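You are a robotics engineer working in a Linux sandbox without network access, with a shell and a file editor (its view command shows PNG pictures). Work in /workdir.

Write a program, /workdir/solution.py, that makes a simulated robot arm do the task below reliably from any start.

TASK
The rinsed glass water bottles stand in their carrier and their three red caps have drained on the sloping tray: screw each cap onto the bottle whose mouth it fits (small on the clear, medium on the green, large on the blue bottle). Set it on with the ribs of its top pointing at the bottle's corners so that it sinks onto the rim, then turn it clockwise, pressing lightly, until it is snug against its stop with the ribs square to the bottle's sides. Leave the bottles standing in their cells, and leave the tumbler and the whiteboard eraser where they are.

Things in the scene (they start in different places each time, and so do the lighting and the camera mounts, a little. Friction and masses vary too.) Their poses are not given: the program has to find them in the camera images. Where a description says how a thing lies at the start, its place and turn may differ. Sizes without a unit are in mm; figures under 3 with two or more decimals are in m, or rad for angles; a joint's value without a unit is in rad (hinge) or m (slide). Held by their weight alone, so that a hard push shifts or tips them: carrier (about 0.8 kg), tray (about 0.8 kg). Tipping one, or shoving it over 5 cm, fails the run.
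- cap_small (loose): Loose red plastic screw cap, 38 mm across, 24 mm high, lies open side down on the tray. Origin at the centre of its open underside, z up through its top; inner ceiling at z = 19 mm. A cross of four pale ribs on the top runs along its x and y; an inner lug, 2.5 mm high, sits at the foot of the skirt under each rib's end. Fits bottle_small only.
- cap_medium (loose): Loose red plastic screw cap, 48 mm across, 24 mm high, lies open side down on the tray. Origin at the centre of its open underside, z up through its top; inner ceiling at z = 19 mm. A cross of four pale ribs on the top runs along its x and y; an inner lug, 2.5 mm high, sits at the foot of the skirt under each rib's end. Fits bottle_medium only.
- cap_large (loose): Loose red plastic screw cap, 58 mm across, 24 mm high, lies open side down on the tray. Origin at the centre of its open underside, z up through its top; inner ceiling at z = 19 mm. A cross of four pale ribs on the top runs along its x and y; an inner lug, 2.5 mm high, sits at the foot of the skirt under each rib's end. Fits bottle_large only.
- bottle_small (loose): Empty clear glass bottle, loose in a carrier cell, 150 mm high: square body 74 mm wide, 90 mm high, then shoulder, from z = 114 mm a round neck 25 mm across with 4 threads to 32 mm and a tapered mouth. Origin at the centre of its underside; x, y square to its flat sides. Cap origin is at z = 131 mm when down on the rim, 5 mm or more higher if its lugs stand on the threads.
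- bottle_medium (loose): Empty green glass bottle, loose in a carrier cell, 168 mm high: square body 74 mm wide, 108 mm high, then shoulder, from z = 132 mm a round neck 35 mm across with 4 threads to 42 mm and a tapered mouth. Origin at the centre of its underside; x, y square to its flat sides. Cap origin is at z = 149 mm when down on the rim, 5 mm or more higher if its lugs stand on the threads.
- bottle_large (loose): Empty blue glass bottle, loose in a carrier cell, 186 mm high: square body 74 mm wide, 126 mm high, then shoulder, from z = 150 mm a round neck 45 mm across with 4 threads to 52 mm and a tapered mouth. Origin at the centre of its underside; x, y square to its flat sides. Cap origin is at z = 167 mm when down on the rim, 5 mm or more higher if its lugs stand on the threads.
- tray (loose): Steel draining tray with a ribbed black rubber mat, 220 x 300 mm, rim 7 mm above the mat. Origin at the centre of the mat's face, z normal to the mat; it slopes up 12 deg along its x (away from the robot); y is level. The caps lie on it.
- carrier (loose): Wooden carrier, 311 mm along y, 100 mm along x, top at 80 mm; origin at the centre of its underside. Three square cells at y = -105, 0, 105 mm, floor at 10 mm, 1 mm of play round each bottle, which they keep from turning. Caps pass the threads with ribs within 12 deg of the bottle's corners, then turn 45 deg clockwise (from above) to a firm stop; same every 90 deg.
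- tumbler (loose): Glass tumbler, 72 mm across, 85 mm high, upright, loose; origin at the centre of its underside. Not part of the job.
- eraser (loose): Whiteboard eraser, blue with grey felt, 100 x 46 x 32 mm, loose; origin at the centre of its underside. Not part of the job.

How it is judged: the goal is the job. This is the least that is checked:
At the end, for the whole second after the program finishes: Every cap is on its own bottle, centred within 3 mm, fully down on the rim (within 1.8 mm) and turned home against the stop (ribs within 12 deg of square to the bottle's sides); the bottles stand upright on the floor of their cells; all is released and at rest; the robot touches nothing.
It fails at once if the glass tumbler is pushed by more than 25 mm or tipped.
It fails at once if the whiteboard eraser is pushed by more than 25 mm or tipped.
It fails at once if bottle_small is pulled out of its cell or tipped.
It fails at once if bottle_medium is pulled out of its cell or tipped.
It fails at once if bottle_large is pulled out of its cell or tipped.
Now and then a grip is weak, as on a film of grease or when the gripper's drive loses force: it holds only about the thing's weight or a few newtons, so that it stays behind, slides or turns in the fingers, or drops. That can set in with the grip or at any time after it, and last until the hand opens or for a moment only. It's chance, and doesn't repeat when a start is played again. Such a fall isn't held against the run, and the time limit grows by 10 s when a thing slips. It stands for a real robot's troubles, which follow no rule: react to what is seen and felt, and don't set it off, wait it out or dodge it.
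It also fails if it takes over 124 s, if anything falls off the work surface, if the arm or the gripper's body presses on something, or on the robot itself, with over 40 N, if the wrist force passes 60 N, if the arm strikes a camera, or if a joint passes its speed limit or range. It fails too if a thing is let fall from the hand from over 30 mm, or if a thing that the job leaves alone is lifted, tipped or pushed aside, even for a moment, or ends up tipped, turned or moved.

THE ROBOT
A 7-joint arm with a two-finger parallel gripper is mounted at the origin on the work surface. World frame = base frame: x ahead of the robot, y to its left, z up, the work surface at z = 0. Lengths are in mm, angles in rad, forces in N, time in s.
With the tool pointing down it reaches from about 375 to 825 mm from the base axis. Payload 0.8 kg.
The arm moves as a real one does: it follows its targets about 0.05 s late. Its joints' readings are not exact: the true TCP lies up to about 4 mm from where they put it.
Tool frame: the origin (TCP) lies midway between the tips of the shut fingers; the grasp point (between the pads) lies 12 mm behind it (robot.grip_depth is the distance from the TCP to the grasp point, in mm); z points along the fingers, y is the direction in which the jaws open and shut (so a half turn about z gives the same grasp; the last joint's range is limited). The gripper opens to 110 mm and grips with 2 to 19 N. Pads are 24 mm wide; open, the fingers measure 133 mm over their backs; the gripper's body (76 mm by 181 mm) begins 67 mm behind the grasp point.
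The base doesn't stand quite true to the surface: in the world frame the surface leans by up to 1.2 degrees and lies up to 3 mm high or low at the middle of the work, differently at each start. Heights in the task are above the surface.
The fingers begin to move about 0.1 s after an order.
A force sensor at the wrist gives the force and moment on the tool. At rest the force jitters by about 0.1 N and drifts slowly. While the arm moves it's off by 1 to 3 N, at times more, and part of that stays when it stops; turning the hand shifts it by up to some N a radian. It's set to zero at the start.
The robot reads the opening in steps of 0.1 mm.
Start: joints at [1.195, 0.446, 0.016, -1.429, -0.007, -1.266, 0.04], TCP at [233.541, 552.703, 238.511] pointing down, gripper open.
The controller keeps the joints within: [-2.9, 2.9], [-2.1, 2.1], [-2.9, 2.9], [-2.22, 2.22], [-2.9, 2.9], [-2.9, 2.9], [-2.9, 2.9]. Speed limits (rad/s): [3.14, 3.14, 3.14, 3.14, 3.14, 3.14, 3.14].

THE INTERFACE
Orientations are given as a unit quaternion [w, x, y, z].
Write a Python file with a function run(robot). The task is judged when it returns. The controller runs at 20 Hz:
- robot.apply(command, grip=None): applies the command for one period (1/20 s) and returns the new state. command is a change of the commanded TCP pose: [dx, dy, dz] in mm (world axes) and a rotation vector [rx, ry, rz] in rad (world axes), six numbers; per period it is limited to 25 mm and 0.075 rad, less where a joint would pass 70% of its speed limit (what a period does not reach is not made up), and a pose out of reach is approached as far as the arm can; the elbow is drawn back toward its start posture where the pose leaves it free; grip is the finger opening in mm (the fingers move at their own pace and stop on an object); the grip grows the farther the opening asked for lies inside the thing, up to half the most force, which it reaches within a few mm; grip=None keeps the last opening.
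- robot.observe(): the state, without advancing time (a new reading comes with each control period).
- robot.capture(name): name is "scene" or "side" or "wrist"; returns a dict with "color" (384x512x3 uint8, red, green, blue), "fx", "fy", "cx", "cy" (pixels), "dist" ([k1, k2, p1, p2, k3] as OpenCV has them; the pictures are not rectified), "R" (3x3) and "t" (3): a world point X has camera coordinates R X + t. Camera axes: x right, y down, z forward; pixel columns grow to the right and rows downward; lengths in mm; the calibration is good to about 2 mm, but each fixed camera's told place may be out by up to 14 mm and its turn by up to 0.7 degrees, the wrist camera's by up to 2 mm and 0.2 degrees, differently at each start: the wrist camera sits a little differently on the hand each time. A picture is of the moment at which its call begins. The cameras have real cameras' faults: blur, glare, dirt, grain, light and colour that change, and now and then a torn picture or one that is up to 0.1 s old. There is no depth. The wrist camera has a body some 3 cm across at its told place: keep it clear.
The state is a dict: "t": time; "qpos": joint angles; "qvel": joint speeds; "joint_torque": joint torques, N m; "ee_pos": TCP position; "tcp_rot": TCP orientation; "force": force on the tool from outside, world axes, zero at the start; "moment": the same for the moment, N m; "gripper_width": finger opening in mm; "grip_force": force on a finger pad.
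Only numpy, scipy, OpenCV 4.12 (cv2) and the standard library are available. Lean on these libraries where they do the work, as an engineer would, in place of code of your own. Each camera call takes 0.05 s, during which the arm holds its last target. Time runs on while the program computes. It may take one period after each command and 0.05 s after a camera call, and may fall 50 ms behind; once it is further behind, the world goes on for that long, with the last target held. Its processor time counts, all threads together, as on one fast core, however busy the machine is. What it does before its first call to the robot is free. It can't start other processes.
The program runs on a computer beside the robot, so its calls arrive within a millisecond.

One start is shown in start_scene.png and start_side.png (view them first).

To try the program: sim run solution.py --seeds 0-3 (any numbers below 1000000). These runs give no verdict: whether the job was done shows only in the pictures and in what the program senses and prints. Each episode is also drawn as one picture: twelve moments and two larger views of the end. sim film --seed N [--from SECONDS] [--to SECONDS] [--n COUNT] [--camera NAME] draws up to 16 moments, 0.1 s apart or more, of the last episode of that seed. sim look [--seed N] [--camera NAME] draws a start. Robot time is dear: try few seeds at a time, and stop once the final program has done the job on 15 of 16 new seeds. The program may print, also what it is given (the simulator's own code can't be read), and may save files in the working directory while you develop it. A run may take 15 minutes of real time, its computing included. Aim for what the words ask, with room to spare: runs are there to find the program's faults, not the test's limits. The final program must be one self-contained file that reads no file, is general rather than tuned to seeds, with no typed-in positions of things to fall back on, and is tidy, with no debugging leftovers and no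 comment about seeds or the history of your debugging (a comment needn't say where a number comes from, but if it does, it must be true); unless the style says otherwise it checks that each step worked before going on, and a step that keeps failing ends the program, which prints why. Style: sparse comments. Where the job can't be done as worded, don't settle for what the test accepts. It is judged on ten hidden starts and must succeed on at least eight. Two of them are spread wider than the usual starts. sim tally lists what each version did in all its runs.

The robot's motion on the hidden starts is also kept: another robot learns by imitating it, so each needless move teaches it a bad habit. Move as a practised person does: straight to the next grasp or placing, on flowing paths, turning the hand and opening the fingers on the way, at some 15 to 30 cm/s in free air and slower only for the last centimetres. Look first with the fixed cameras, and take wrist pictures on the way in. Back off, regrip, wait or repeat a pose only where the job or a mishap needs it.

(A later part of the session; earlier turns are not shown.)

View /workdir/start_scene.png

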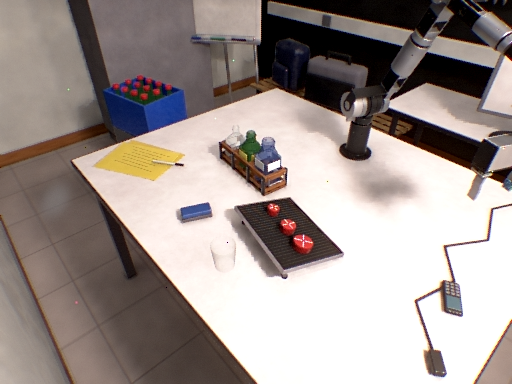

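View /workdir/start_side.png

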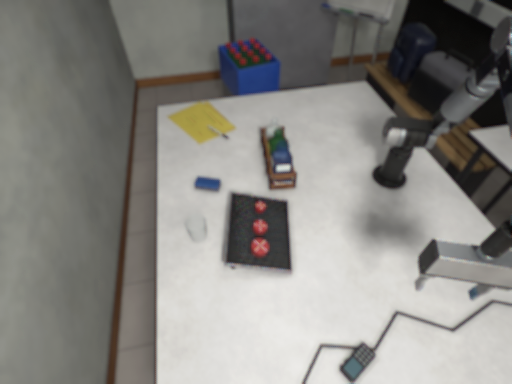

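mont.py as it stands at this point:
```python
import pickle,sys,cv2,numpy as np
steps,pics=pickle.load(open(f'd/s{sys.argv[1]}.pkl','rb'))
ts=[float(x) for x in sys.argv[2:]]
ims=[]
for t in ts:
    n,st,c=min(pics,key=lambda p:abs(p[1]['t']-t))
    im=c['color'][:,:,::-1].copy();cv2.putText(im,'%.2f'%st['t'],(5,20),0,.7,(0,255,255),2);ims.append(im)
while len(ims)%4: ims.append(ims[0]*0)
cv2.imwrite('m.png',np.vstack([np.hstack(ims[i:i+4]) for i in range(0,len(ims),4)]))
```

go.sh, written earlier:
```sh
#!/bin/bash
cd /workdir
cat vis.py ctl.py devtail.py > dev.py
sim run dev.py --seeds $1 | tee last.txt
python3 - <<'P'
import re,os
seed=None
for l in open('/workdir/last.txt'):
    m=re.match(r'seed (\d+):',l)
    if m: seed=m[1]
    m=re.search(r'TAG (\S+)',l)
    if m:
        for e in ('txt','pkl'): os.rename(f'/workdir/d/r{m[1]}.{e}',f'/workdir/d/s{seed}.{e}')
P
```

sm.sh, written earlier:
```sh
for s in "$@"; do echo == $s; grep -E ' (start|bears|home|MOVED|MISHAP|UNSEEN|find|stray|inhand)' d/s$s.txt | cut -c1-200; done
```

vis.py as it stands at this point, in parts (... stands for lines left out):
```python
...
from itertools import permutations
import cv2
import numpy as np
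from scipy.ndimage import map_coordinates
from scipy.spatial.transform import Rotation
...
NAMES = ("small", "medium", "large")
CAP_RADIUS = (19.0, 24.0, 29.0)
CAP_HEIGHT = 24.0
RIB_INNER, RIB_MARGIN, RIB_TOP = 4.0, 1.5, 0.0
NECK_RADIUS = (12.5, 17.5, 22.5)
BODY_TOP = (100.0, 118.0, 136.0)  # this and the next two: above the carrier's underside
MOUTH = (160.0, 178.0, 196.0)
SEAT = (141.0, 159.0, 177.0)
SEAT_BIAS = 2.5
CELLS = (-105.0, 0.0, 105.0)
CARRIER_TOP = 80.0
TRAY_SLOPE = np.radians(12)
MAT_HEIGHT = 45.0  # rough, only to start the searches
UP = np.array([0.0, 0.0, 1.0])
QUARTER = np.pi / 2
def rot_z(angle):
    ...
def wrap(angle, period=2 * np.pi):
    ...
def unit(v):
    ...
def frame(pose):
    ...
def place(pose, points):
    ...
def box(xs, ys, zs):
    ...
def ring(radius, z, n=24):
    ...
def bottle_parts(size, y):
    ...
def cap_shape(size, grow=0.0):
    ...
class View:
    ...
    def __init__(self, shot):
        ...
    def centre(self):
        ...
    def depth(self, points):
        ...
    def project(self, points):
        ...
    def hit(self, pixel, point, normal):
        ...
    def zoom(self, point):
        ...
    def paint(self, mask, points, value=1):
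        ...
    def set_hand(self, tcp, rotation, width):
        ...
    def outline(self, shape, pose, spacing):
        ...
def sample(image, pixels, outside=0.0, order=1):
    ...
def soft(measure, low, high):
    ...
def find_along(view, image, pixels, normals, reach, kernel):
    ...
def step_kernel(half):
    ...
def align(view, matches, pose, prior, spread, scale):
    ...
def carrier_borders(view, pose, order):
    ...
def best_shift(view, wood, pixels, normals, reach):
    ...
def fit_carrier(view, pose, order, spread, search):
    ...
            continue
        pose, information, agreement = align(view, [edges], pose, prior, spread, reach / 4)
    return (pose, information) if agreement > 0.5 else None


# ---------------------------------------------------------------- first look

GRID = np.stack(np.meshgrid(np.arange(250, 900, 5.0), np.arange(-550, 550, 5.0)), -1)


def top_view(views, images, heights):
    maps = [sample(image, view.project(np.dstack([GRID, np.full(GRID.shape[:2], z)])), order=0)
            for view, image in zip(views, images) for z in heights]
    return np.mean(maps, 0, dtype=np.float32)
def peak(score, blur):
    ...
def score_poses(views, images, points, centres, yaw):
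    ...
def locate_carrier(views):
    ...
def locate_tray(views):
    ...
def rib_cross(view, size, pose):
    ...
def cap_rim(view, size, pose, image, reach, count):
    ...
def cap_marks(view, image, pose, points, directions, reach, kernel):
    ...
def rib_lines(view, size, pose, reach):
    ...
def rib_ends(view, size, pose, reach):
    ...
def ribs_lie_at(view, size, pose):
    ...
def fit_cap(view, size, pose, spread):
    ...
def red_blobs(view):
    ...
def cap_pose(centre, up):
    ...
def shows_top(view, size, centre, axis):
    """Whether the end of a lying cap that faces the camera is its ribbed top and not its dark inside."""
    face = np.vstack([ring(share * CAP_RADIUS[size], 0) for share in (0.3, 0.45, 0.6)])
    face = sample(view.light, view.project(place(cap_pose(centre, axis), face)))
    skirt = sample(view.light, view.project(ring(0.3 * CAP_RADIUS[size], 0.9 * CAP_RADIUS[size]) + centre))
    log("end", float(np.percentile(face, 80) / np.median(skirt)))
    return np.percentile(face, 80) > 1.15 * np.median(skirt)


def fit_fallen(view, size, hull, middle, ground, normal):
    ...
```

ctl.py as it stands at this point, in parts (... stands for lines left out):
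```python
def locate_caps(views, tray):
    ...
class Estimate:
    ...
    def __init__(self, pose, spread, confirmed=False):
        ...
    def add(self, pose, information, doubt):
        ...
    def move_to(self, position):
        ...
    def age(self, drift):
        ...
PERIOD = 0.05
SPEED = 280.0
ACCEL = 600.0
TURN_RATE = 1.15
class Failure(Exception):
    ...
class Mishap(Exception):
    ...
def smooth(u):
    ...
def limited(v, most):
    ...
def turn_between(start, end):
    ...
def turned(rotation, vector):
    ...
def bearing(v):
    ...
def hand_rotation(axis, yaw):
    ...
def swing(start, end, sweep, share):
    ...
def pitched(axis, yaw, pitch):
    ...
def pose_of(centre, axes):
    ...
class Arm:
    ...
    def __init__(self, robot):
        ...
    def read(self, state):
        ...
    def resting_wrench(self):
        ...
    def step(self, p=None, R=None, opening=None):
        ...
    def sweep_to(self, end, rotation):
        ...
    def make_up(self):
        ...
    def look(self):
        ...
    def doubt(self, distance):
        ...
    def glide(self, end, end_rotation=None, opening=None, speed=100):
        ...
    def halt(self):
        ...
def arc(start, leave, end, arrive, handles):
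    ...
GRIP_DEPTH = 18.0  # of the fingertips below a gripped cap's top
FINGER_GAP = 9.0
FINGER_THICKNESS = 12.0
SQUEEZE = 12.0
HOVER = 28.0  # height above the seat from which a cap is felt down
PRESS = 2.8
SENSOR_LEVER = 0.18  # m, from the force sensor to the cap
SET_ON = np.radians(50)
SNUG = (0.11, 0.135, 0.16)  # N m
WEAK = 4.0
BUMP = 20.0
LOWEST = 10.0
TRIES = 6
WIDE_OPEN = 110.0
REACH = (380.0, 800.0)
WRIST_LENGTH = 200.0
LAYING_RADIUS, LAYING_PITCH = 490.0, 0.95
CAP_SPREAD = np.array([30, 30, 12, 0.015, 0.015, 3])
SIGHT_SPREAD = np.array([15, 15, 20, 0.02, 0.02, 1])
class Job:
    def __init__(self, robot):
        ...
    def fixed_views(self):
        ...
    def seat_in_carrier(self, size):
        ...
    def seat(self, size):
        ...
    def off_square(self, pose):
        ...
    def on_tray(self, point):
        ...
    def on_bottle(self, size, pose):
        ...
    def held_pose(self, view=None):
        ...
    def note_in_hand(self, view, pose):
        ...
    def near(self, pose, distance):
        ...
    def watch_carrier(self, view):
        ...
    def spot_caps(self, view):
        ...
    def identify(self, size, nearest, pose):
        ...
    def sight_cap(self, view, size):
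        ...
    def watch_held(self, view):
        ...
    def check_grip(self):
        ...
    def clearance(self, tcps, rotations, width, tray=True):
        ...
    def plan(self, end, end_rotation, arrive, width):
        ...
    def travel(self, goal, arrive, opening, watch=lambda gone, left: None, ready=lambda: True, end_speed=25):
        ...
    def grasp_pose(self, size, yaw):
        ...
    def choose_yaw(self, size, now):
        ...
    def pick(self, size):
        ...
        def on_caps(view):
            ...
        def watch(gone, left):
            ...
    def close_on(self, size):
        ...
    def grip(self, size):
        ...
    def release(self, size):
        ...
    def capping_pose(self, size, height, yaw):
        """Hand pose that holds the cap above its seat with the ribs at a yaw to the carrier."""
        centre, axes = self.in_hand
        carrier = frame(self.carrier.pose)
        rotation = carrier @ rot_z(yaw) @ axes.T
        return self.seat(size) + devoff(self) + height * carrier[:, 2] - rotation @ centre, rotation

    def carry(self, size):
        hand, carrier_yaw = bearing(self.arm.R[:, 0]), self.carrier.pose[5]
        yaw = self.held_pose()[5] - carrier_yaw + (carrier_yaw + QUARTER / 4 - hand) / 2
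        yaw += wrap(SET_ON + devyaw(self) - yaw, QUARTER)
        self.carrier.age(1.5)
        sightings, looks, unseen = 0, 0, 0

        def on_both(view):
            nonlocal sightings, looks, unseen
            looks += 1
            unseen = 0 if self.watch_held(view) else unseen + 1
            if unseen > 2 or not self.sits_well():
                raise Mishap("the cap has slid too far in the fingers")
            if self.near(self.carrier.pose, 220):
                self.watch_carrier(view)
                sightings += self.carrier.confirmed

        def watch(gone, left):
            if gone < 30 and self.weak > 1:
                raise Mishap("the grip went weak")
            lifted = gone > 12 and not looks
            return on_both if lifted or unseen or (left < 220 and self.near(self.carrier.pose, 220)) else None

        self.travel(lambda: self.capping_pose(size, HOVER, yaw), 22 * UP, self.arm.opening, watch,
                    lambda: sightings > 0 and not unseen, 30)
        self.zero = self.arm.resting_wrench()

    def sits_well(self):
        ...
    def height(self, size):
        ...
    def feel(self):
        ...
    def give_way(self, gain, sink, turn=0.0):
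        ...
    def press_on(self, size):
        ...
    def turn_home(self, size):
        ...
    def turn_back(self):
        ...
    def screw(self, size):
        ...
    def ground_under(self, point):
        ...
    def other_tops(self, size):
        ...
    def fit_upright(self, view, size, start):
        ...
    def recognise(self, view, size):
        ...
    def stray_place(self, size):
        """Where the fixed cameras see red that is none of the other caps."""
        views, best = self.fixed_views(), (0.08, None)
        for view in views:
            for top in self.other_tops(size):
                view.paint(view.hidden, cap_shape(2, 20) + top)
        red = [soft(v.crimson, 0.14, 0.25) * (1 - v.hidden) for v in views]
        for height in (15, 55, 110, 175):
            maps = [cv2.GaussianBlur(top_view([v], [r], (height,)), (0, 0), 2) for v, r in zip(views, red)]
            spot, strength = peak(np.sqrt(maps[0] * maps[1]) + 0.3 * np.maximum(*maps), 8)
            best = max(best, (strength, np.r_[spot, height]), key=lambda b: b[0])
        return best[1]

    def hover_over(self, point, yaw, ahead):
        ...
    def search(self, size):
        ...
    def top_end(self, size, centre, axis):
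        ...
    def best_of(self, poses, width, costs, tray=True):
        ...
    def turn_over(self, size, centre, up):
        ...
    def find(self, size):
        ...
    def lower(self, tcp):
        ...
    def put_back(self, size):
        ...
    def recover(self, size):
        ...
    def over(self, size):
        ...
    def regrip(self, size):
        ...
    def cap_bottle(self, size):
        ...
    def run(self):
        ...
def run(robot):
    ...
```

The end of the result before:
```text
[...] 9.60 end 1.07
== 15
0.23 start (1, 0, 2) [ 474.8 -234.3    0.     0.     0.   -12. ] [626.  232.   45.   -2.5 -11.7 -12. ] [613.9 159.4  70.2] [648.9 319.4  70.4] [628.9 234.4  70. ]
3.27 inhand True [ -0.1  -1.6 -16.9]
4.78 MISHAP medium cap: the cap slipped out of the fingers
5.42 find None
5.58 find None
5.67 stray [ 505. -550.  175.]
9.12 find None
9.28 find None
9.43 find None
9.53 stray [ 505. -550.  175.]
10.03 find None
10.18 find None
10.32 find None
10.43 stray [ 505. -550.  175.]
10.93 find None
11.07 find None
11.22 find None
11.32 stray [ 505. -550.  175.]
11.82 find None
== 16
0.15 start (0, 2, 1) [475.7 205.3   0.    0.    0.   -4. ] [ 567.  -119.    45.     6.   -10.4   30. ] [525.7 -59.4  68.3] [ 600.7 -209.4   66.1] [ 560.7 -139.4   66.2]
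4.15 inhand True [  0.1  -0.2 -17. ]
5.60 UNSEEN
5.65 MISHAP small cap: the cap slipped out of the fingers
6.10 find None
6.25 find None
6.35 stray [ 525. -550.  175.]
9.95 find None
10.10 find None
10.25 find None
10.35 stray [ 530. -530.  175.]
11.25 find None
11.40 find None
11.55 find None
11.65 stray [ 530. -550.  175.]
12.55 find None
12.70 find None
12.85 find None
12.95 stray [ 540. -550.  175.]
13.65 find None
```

```bash
cd /workdir; python3 mont.py 14 6.8 9.55 9.55 9.55; cp m.png a.png;python3 mont.py 12 5.8 6.0 6.03 6.03; cp m.png b.png; python3 mont.py 15 5.4 5.6 5.63 5.63; cp m.png c.png; python3 mont.py 16 6.05 6.25 6.3 6.3; python3 -c "
import cv2,numpy as np
cv2.imwrite('m.png',np.vstack([cv2.imread(f)[:,:1536] for f in ('a.png','b.png','c.png','m.png')]))"; grep -h fallen d/s14.txt d/s12.txt | head -8
```

View /workdir/m.png

```text
6.80 fallen (0.8892060140761445, array([513.4, 146.8,  19. ]), array([-0.4,  0.9,  0. ]))
6.95 fallen (0.8971928740993694, array([512.4, 146.4,  19. ]), array([-0.4,  0.9,  0. ]))
9.60 fallen (0.748092893066265, array([512.1, 150.5,  19. ]), array([-0.6,  0.8,  0. ]))
5.82 fallen (0.7131836354110367, array([503.2,  86. ,  22.5]), array([-0.4, -0.9, -0. ]))
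5.97 fallen (0.7214183186264614, array([503.5,  85.6,  22.5]), array([-0.3, -0.9, -0. ]))
9.77 fallen
9.92 fallen
10.07 fallen
```

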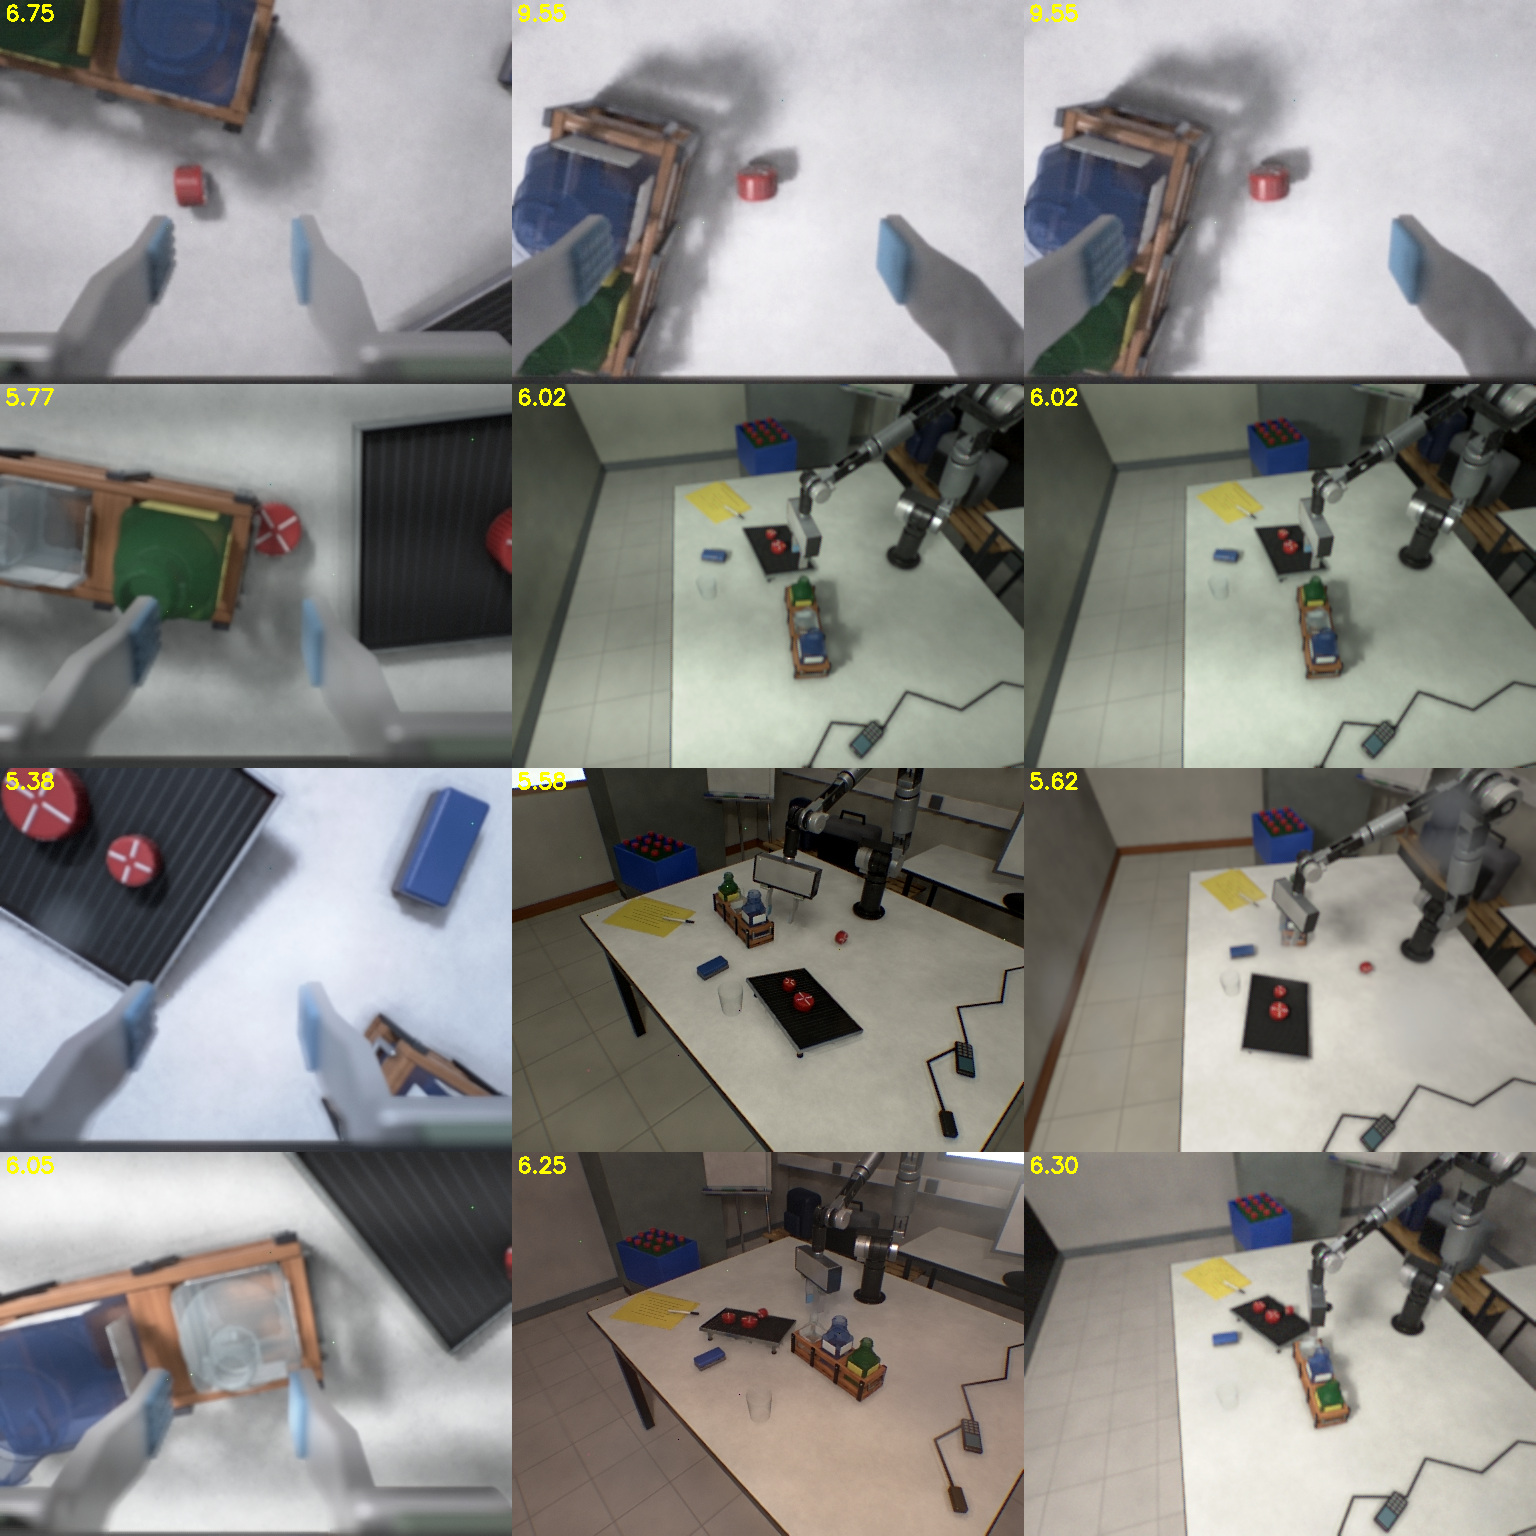

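```bash
cd /workdir; python3 - <<'E'
s=open('vis.py').read()
s=s.replace("> 1.15 * np.median(skirt)","> 0.9 * np.median(skirt)").replace("np.arange(-550, 550, 5.0)","np.arange(-510, 511, 5.0)")
open('vis.py','w').write(s)
s=open('ctl.py').read()
s=s.replace("""            spot, strength = peak(np.sqrt(maps[0] * maps[1]) + 0.3 * np.maximum(*maps), 8)
""","""            possible = (height < CARRIER_TOP) | (np.linalg.norm(GRID - self.carrier.pose[:2], axis=2) < 140)
            spot, strength = peak(possible * (np.sqrt(maps[0] * maps[1]) + 0.3 * np.maximum(*maps)), 8)
""")
open('ctl.py','w').write(s)
E
./go.sh 15,16 | grep -v -E 'TAG|printed'; sh sm.sh 15 16 | sed 's/array//g;s/np.float64//g'
cat > build.py <<'E'
import re
s=open('vis.py').read()+open('ctl.py').read()
s=''.join(l for l in s.splitlines(True) if not re.match(r'\s*log\(',l) and 'pulltest' not in l)
s=s.replace(' + devyaw(self)','').replace(' + devoff(self)','')
open('solution.py','w').write(s)
E
python3 build.py; wc solution.py; sed -n '/^def locate_caps/,$p' solution.py | head -420
```

```text
seed 15: ran (16.85 s, 0.05 s of it while the program computed)
  peaks (forces smoothed over 0.04 s; joint_speed as a share of its limit): {'wrist_N': 9.04, 'joint_speed': 0.41}
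    drop at [630.3 247.1 155.2] [ -69.5 -243.3  139.6]
    4.4 s, medium cap: the cap slipped out of the fingers
    Stopped: dev: first cap done
seed 16: stopped at 7.14 s: the force at the wrist passed 60 N (7.14 s)
  peaks (forces smoothed over 0.04 s; joint_speed as a share of its limit): {'wrist_N': 60.11, 'joint_speed': 0.67}
    drop at [466.2  85.9 199.1] [  5.4   8.8 -86.5]
    5.8 s, small cap: the cap has slid too far in the fingers
seed 15 drawn, picture: /workdir/pics/film_45_15.png
seed 16 drawn, picture: /workdir/pics/film_45_16.png
2 run
== 15
0.20 start (1, 0, 2) [ 474.8 -234.3    0.     0.     0.   -12. ] [626.  232.   45.   -2.5 -11.7 -12. ] [613.9 159.4  70.2] [648.9 319.4  70.4] [628.9 234.4  70. ]
3.25 inhand True [  0.1  -1.6 -17.4]
4.40 MISHAP medium cap: the cap slipped out of the fingers
5.05 find None
5.20 find None
5.30 stray [495. 130.  15.]
7.20 find (([504.8, 124.3,  31. ]), ([-0., -0.,  1.]))
7.35 find (([504.1, 124.5,  30.1]), ([ 0., -0.,  1.]))
8.80 inhand True [ -0.6  -1.7 -17. ]
13.75 bears 1 [-0.1 -1.4 -2.5]
15.35 home 1 True -4.78 -4.12 [ 0.5 -0.4 -2.3] [ -0.6  -1.7 -17. ]
== 16
0.15 start (0, 2, 1) [475.7 205.3   0.    0.    0.   -4. ] [ 567.  -119.    45.     6.   -10.4   30. ] [525.7 -59.4  68.3] [ 600.7 -209.4   66.1] [ 560.7 -139.4   66.2]
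4.15 inhand True [  0.2  -0.2 -17. ]
5.80 MOVED [-0.4 -0.  -6.8] [ 1.7 -1.3  0.1] 0.00
5.80 MISHAP small cap: the cap has slid too far in the fingers
5.90 MOVED [-1.6 -2.3 15.9] [-0.9 -0.6  7.2] 0.00
6.20 find (([462.9,  89.4, 155.8]), ([-0., -0.,  1.]))
6.35 find (([462.7,  89.5, 155.3]), ([ 0., -0.,  1.]))
 1311  7536 62062 solution.py
def locate_caps(views, tray):
    """Rough poses of the caps on the mat, smallest first."""
    on_tray = np.linalg.norm(GRID - tray[:2], axis=2) < 180
    maps = [on_tray * top_view([v], [soft(v.crimson, 0.12, 0.25)], (tray[2] + CAP_HEIGHT / 2,)) for v in views]
    middles = [np.tensordot(m, GRID, 2) / (m.sum() + 1e-6) for m in maps]
    shift = (middles[1] - middles[0]) / 2
    if np.linalg.norm(shift) > 35:
        shift *= 0
    red, spots = maps[0], []
    for _ in range(3):
        spot = peak(red, 12)[0]
        near = np.linalg.norm(GRID - spot, axis=2) < 42
        spots.append((float(red[near].sum()), spot + shift))
        red[near] = 0
    normal = frame(tray)[:, 2]
    return [np.r_[spot, tray[2] + (CAP_HEIGHT - (spot - tray[:2]) @ normal[:2]) / normal[2], tray[3:]]
            for _, spot in sorted(spots, key=lambda s: s[0])]


class Estimate:
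    """A pose fused from several sightings; those that are doubtful or disagree count for less."""

    def __init__(self, pose, spread, confirmed=False):
        self.prior, self.spread = pose.copy(), np.array(spread, float)
        self.pose, self.sights = pose.copy(), []
        self.confirmed = confirmed

    def add(self, pose, information, doubt):
        self.sights = self.sights[-19:] + [[pose, information, doubt]]
        sights = [(p, np.linalg.solve(np.eye(6) + i @ d, i)) for p, i, d in self.sights]
        weights = np.ones(len(sights))
        for _ in range(5):
            total, pull = np.diag(self.spread ** -2.0), np.zeros(6)
            for w, (p, i) in zip(weights, sights):
                total += w * i
                pull += w * i @ (p - self.prior)
            self.pose = self.prior + np.linalg.solve(total, pull)
            weights = [1 / (1 + (p - self.pose) @ i @ (p - self.pose) / 6) for p, i in sights]

    def move_to(self, position):
        self.pose[:3] = self.prior[:3] = position

    def age(self, drift):
        for sight in self.sights:
            sight[2] = sight[2] + np.diag([drift ** 2] * 3 + [0] * 3)


# ---------------------------------------------------------------- arm

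PERIOD = 0.05
SPEED = 280.0
ACCEL = 600.0
TURN_RATE = 1.15


class Failure(Exception):
    """The job cannot go on."""


class Mishap(Exception):
    """A step went wrong in a way that another try may mend."""


def smooth(u):
    u = np.clip(u, 0, 1)
    return u * u * (3 - 2 * u)


def limited(v, most):
    return v * min(1, most / max(np.linalg.norm(v), 1e-9))


def turn_between(start, end):
    return Rotation.from_matrix(end @ start.T).as_rotvec()


def turned(rotation, vector):
    return Rotation.from_rotvec(vector).as_matrix() @ rotation


def bearing(v):
    return np.arctan2(v[1], v[0])


def hand_rotation(axis, yaw):
    """The hand pointing against an upward axis, its camera on the side of the given bearing."""
    y = unit(np.cross((np.cos(yaw), np.sin(yaw), 0), axis))
    return np.c_[np.cross(axis, y), y, -axis]


def swing(start, end, sweep, share):
    """A rotation part of the way from one to another, going round the vertical by the sweep."""
    return rot_z(share * sweep) @ turned(start, share * turn_between(start, rot_z(-sweep) @ end))


def pitched(axis, yaw, pitch):
    """As hand_rotation, with the fingers swung toward the camera's side."""
    rotation = hand_rotation(axis, yaw)
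    return turned(rotation, pitch * rotation[:, 1])


def pose_of(centre, axes):
    lean = unit(np.cross(UP, axes[:, 2])) * np.arccos(np.clip(axes[2, 2], -1, 1))
    return np.r_[centre, lean[:2], bearing(turned(axes, -lean)[:, 0])]


class Arm:
    """The robot, with its commanded pose p, R kept track of."""

    def __init__(self, robot):
        self.robot, self.recent = robot, []
        self.read(robot.observe())
        self.p, self.R = self.tcp, self.rotation
        self.sent = (self.p, self.R)
        self.opening, self.velocity = self.width, np.zeros(3)
        shot = robot.capture("wrist")
        self.mount = (shot["R"] @ self.tcp + shot["t"], shot["R"] @ self.rotation)

    def read(self, state):
        self.time, self.width, self.grip_force = state["t"], state["gripper_width"], state["grip_force"]
        self.joints, self.tcp = state["qpos"], np.array(state["ee_pos"], float)
        self.rotation = Rotation.from_quat(state["tcp_rot"], scalar_first=True).as_matrix()
        self.wrench = np.r_[state["force"], state["moment"]]
        self.recent = self.recent[-3:] + [self.wrench]

    def resting_wrench(self):
        return np.mean(self.recent, 0)

    def step(self, p=None, R=None, opening=None):
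        self.p = self.p if p is None else p
        self.R = self.R if R is None else R
        self.opening = self.opening if opening is None else float(opening)
        shift = limited(self.p - self.sent[0], 24)
        turn = limited(turn_between(self.sent[1], self.R), 0.072)
        base = wrap(bearing(self.sent[0] + shift) - bearing(self.sent[0]))
        turn[2] = np.clip(turn[2], base - 0.085, base + 0.085)  # the last joint undoes the base's swing
        self.sent = (self.sent[0] + shift, turned(self.sent[1], turn))
        before, then = self.tcp, self.time
        self.read(self.robot.apply(np.r_[shift, turn], self.opening))
        self.velocity = (self.tcp - before) / max(self.time - then, PERIOD)
        if abs(self.joints[6]) > 2.85 or abs(self.joints[2]) > 1.3:
            raise Failure("the arm would have to wind itself up")

    def sweep_to(self, end, rotation):
        """Turn about the vertical to a pose, the way round that the last joint allows."""
        here, there = bearing(self.p), bearing(end)
        return there + wrap(bearing(rotation[:, 0]) - there) - here - wrap(bearing(self.R[:, 0]) - here)

    def make_up(self):
        """When slow and in free air, make up for motion that the controller has cut short."""
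        lag = self.p - self.tcp - 0.07 * self.velocity
        twist = turn_between(self.rotation, self.R)
        self.sent = (self.sent[0] - 0.3 * (lag - limited(lag, 5)),
                     turned(self.sent[1], -0.3 * (twist - limited(twist, 0.03))))

    def look(self):
        """A wrist picture. It may be a moment old, so the hand's pose is taken from the camera's."""
        view = View(self.robot.capture("wrist"))
        view.set_hand(view.centre + view.R.T @ self.mount[0], view.R.T @ self.mount[1], self.width)
        return view

    def doubt(self, distance):
        """Covariance of the place a wrist picture was taken from: blur and delay grow with speed."""
        slip = 0.02 * self.velocity
        doubt = np.diag([1.0, 1.0, 4.0, 0, 0, 0]) * (distance / 300) ** 2
        doubt[:3, :3] += np.outer(slip, slip) + 0.1 * (slip @ slip) * np.eye(3)
        doubt[3:, 3:] = np.eye(3) * (0.005 ** 2 + 1e-5 * (slip @ slip))
        return doubt

    def glide(self, end, end_rotation=None, opening=None, speed=100):
        """A short straight move from rest to rest."""
        start, start_rotation = self.p, self.R
        turn = np.zeros(3) if end_rotation is None else turn_between(start_rotation, end_rotation)
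        seconds = 1.5 * max(np.linalg.norm(end - start) / speed, np.linalg.norm(turn) / TURN_RATE, 0.15)
        for share in smooth(np.linspace(0, 1, int(seconds / PERIOD) + 2)[1:]):
            self.step(start + share * (end - start), turned(start_rotation, share * turn), opening)

    def halt(self):
        velocity = self.velocity
        while np.linalg.norm(velocity) > 1:
            velocity = velocity - limited(velocity, 2 * ACCEL * PERIOD)
            self.step(self.p + velocity * PERIOD)


def arc(start, leave, end, arrive, handles):
    """Straight out, a Bezier curve, straight in: its points and the distance run to each."""
    a, d = start + leave, end + arrive
    b, c = a + unit(leave) * handles[0], d + unit(arrive) * handles[1]
    u = np.linspace(0, 1, 41)[:, None]
    curve = (1 - u) ** 3 * a + 3 * u * (1 - u) ** 2 * b + 3 * u * u * (1 - u) * c + u ** 3 * d
    points = np.vstack([start, curve, end])
    return points, np.r_[0, np.cumsum(np.linalg.norm(np.diff(points, axis=0), axis=1) + 1e-6)]


# ---------------------------------------------------------------- the job

GRIP_DEPTH = 18.0  # of the fingertips below a gripped cap's top
FINGER_GAP = 9.0
FINGER_THICKNESS = 12.0
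SQUEEZE = 12.0
HOVER = 28.0  # height above the seat from which a cap is felt down
PRESS = 2.8
SENSOR_LEVER = 0.18  # m, from the force sensor to the cap
SET_ON = np.radians(50)
SNUG = (0.11, 0.135, 0.16)  # N m
WEAK = 4.0
BUMP = 20.0
LOWEST = 10.0
TRIES = 6
WIDE_OPEN = 110.0
REACH = (380.0, 800.0)
WRIST_LENGTH = 200.0
LAYING_RADIUS, LAYING_PITCH = 490.0, 0.95
CAP_SPREAD = np.array([30, 30, 12, 0.015, 0.015, 3])
SIGHT_SPREAD = np.array([15, 15, 20, 0.02, 0.02, 1])


class Job:
    def __init__(self, robot):
        self.arm = Arm(robot)
        self.todo = [0, 1, 2]
        self.held = self.in_hand = self.zero = None
        self.leave, self.weak = np.zeros(3), 0
        for _ in range(3):
            views = self.fixed_views()
            carrier, self.tray = locate_carrier(views), locate_tray(views)
            if carrier is not None and self.tray is not None:
                break
        else:
            raise Failure("the carrier or the tray is not to be seen")
        self.order = carrier[1]
        self.carrier = Estimate(carrier[0], (20, 20, 4, 0.008, 0.008, 0.1))
        self.caps = [Estimate(pose, CAP_SPREAD) for pose in locate_caps(views, self.tray)]

    def fixed_views(self):
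        shots = [self.arm.robot.capture(name) for name in ("scene", "side")]
        return [View(shot) for shot in shots]

    def seat_in_carrier(self, size):
        return np.array([0, CELLS[self.order.index(size)], SEAT[size] + CAP_HEIGHT + SEAT_BIAS])

    def seat(self, size):
        """Centre of the top of a cap that is down on its bottle."""
        return place(self.carrier.pose, self.seat_in_carrier(size))

    def off_square(self, pose):
        """How far ribs at this pose must turn clockwise to be square, from -9 to 81 degrees."""
        return (pose[5] - self.carrier.pose[5] + 0.16) % QUARTER - 0.16

    def on_tray(self, point):
        x, y, _ = (point - self.tray[:3]) @ frame(self.tray)
        return abs(x) < 110 and abs(y) < 150

    def on_bottle(self, size, pose):
        offset = pose[:3] - self.seat(size)
        return np.linalg.norm(offset[:2]) < 8 and abs(offset[2]) < 14 and np.linalg.norm(pose[3:5]) < 0.2

    def held_pose(self, view=None):
        """Pose of the held cap, now or when a picture was taken."""
        tcp, hand = (view.tcp, view.hand) if view else (self.arm.tcp, self.arm.rotation)
        return pose_of(tcp + hand @ self.in_hand[0], hand @ self.in_hand[1])

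    def note_in_hand(self, view, pose):
        self.in_hand = (view.hand.T @ (pose[:3] - view.tcp), view.hand.T @ frame(pose))

    # ------------------------------------------------------------ watching

    def near(self, pose, distance):
        return np.linalg.norm(self.arm.tcp[:2] - pose[:2]) < distance

    def watch_carrier(self, view):
        for size in range(3):
            if size not in self.todo:
                view.paint(view.hidden, cap_shape(size, 4) + self.seat(size))
        if self.held is not None:
            view.paint(view.hidden, place(self.held_pose(view), cap_shape(self.held, 3)))
        carrier = self.carrier
        fit = fit_carrier(view, carrier.pose, self.order, carrier.spread, 0 if carrier.confirmed else 48)
        if fit and np.linalg.eigvalsh(fit[1][:2, :2])[0] > 3:
            carrier.add(*fit, self.arm.doubt(np.linalg.norm(view.centre - fit[0][:3])))
            carrier.confirmed = len(carrier.sights) > 1 and np.linalg.norm((fit[0] - carrier.pose)[:2]) < 4
        else:
            carrier.confirmed = False

    def spot_caps(self, view):
        """Look for caps on the mat that the wrist camera has not made out yet."""
        normal, fits = frame(self.tray)[:, 2], 0
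        for _, middle, across, whole in red_blobs(view):
            top = view.hit(middle, self.tray[:3] + normal * CAP_HEIGHT / 2, normal) + normal * CAP_HEIGHT / 2
            apart = {s: np.linalg.norm(self.caps[s].pose[:3] - top) for s in self.todo}
            nearest = min(apart, key=apart.get)
            if (self.caps[nearest].confirmed and apart[nearest] < 40) or np.linalg.norm(top - self.tray[:3]) > 190:
                continue
            if not whole:
                if 14 < apart[nearest] < 45:
                    self.caps[nearest].move_to(top)
                continue
            radius = across / 2 / view.zoom(top)
            unknown = [s for s in self.todo if not self.caps[s].confirmed]
            for size in sorted(unknown, key=lambda s: abs(CAP_RADIUS[s] - radius) + min(apart[s], 60) / 15):
                fits += 1
                fit = fits <= 3 and fit_cap(view, size, np.r_[top, self.tray[3:]], SIGHT_SPREAD)
                if fit and abs(fit[0][2] - top[2]) < 0.08 * view.depth(top):
                    self.identify(size, nearest, fit[0])
                    self.caps[size].add(*fit, self.arm.doubt(view.depth(top)))
                    break

    def identify(self, size, nearest, pose):
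        """Put a cap where it was seen, and correct the fixed cameras' guesses for the others."""
        if not self.caps[nearest].confirmed:
            self.caps[size], self.caps[nearest] = self.caps[nearest], self.caps[size]
        shift = np.r_[(pose - self.caps[size].pose)[:2], 0]
        if np.linalg.norm(shift) < 50 and not any(cap.confirmed for cap in self.caps):
            self.tray[:3] += shift
            for cap in self.caps:
                cap.move_to(cap.pose[:3] + shift)
        self.caps[size] = Estimate(np.r_[pose[:3], self.tray[3:5], pose[5]], CAP_SPREAD, confirmed=True)

    def sight_cap(self, view, size):
        cap = self.caps[size]
        fit = fit_cap(view, size, cap.pose.copy(), SIGHT_SPREAD)
        if fit and abs(fit[0][2] - cap.pose[2]) < 0.08 * view.depth(cap.pose[:3]):
            fit[0][5] = cap.pose[5] + wrap(fit[0][5] - cap.pose[5], QUARTER)
            cap.add(*fit, self.arm.doubt(view.depth(fit[0][:3])))
            cap.confirmed = True
            return True
        return False

    def watch_held(self, view):
        """Follow the cap if it has moved in the fingers; says whether it could be made out."""
        known = self.held_pose(view)
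        if ribs_lie_at(view, self.held, known):
            return True
        pivot = view.tcp - view.hand[:, 2] * GRIP_DEPTH / 2
        for tip in (0, 0.4, -0.4):
            turn = turned(np.eye(3), tip * view.hand[:, 1])
            start = pose_of(pivot + turn @ (known[:3] - pivot), turn @ frame(known))
            fit = fit_cap(view, self.held, start, np.array([6, 6, 6, 0.1, 0.1, 1]))
            if fit:
                fit[0][5] = known[5] + wrap(fit[0][5] - known[5], QUARTER)
                self.note_in_hand(view, fit[0])
                return True
        return False

    def check_grip(self):
        self.weak = self.weak + 1 if self.held is not None and self.arm.grip_force < WEAK else 0
        if self.held is not None and self.arm.width < 2 * CAP_RADIUS[self.held] - SQUEEZE / 2:
            self.held = None
            raise Mishap("the cap slipped out of the fingers")

    # ------------------------------------------------------------ moving

    def clearance(self, tcps, rotations, width, tray=True):
        """Distance from the hand to the bottles, carrier and tray at each of a series of poses."""
        reach = width / 2 + FINGER_THICKNESS
        hand = [box((-12, 12), (-reach, 0, reach), (0, -40)), box((-38, 0, 38), (-90, -45, 0, 45, 90), (-78,)),
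                box((83,), (-6, 24), (-135,)), ring(45, -160, 6), ring(45, -240, 6)]
        if self.held is not None:
            hand.append(cap_shape(self.held)[48::6] @ self.in_hand[1].T + self.in_hand[0])
        points = np.einsum("nij,kj->nki", rotations, np.vstack(hand)) + tcps[:, None]
        x, y, z = np.moveaxis((points - self.carrier.pose[:3]) @ frame(self.carrier.pose), 2, 0)
        slack = 0 if self.carrier.sights else 25
        x = np.abs(x) - slack
        gaps = [np.max([x - 55, np.abs(y) - 165 - slack, z - CARRIER_TOP], 0)]
        for size, cell in zip(self.order, CELLS):
            gaps.append(np.max([x - 37, np.abs(y - cell) - 37 - slack, z - BODY_TOP[size] - 12], 0))
            gaps.append(np.maximum(np.hypot(x + slack, y - cell) - CAP_RADIUS[size] - slack, z - MOUTH[size] - 5))
        if tray:
            x, y, z = np.moveaxis((points - self.tray[:3]) @ frame(self.tray), 2, 0)
            gaps.append(np.max([np.abs(x) - 114, np.abs(y) - 154, z - 7], 0))
        return np.min(gaps, (0, 2))

    def plan(self, end, end_rotation, arrive, width):
        """The shortest arc that keeps clear of the bottles."""
        arm = self.arm
        sweep, shares = arm.sweep_to(end, end_rotation), np.linspace(0, 1, 21)
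        turning = np.array([swing(arm.R, end_rotation, sweep, share) for share in shares])
        least = np.clip(0.2 * np.linalg.norm((end - arm.p)[:2]), 3, 45)
        leave = self.leave if self.leave.any() else 0.01 * UP
        arcs = [arc(arm.p, leave, end, arrive, (least * self.leave.any() + a, least + b))
                for a in (0, 40, 90, 160, 250) for b in (0, 40, 90, 160, 250)]
        best = (-np.inf, None)
        for points, run in sorted(arcs, key=lambda a: a[1][-1]):
            along = run[1:-1:2] - run[1]
            rotations = turning[np.rint(20 * smooth(along / along[-1])).astype(int)]
            room = self.clearance(points[1:-1:2], rotations, width)
            needed = np.minimum(np.minimum(room[0] + 0.2 * along, room[-1] + 0.2 * (along[-1] - along)), 22)
            best = max(best, ((room - needed).min(), (points, run)), key=lambda b: b[0])
            if best[0] > -1:
                break
        return best[1]

    def travel(self, goal, arrive, opening, watch=lambda gone, left: None, ready=lambda: True, end_speed=25):
        """Fly to a goal that the wrist pictures taken on the way keep correcting.

        watch(gone, left) gives a function for the next picture, or None if none is wanted.
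        The last, straight part is entered only once ready() holds.
        """
        arm = self.arm
        end, end_rotation = aim, aim_rotation = goal()
        points, run = self.plan(end, end_rotation, arrive, arm.width if self.held is not None else max(opening, arm.width))
        start_rotation, first, last, length = arm.R, run[1], run[-2], run[-1]
        sweep = arm.sweep_to(end, end_rotation)
        angle = max(abs(sweep), np.linalg.norm(turn_between(start_rotation, end_rotation)))
        top = np.clip(TURN_RATE * (last - first) / max(1.5 * angle, 1e-3), 10, SPEED)
        s, speed, since, waited, clock = 0.0, 0.0, 2, 0, arm.robot.observe()["t"]
        self.leave, unloaded = np.zeros(3), arm.resting_wrench()
        while s < length:
            target, target_rotation = goal()
            cleared = s > last or (ready() and np.linalg.norm(target - aim) < 8)
            since += 1
            use = watch(s, length - s) if since >= (4 if speed > 150 else 3) else None
            due = arm.robot.observe()["t"] + PERIOD * (1.5 if use else 1)
            dt, clock = np.clip(due - clock, PERIOD / 2, 1.6 * PERIOD), due
            brake = min(np.sqrt(end_speed ** 2 + 1.2 * ACCEL * (length - s)), end_speed + 2.8 * (length - s))
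            if not cleared:
                brake = min(brake, np.sqrt(2 * ACCEL * (last - s)))
                waited += last - s < 1
                if waited > 12:
                    raise Mishap("the goal did not show in the wrist pictures")
```

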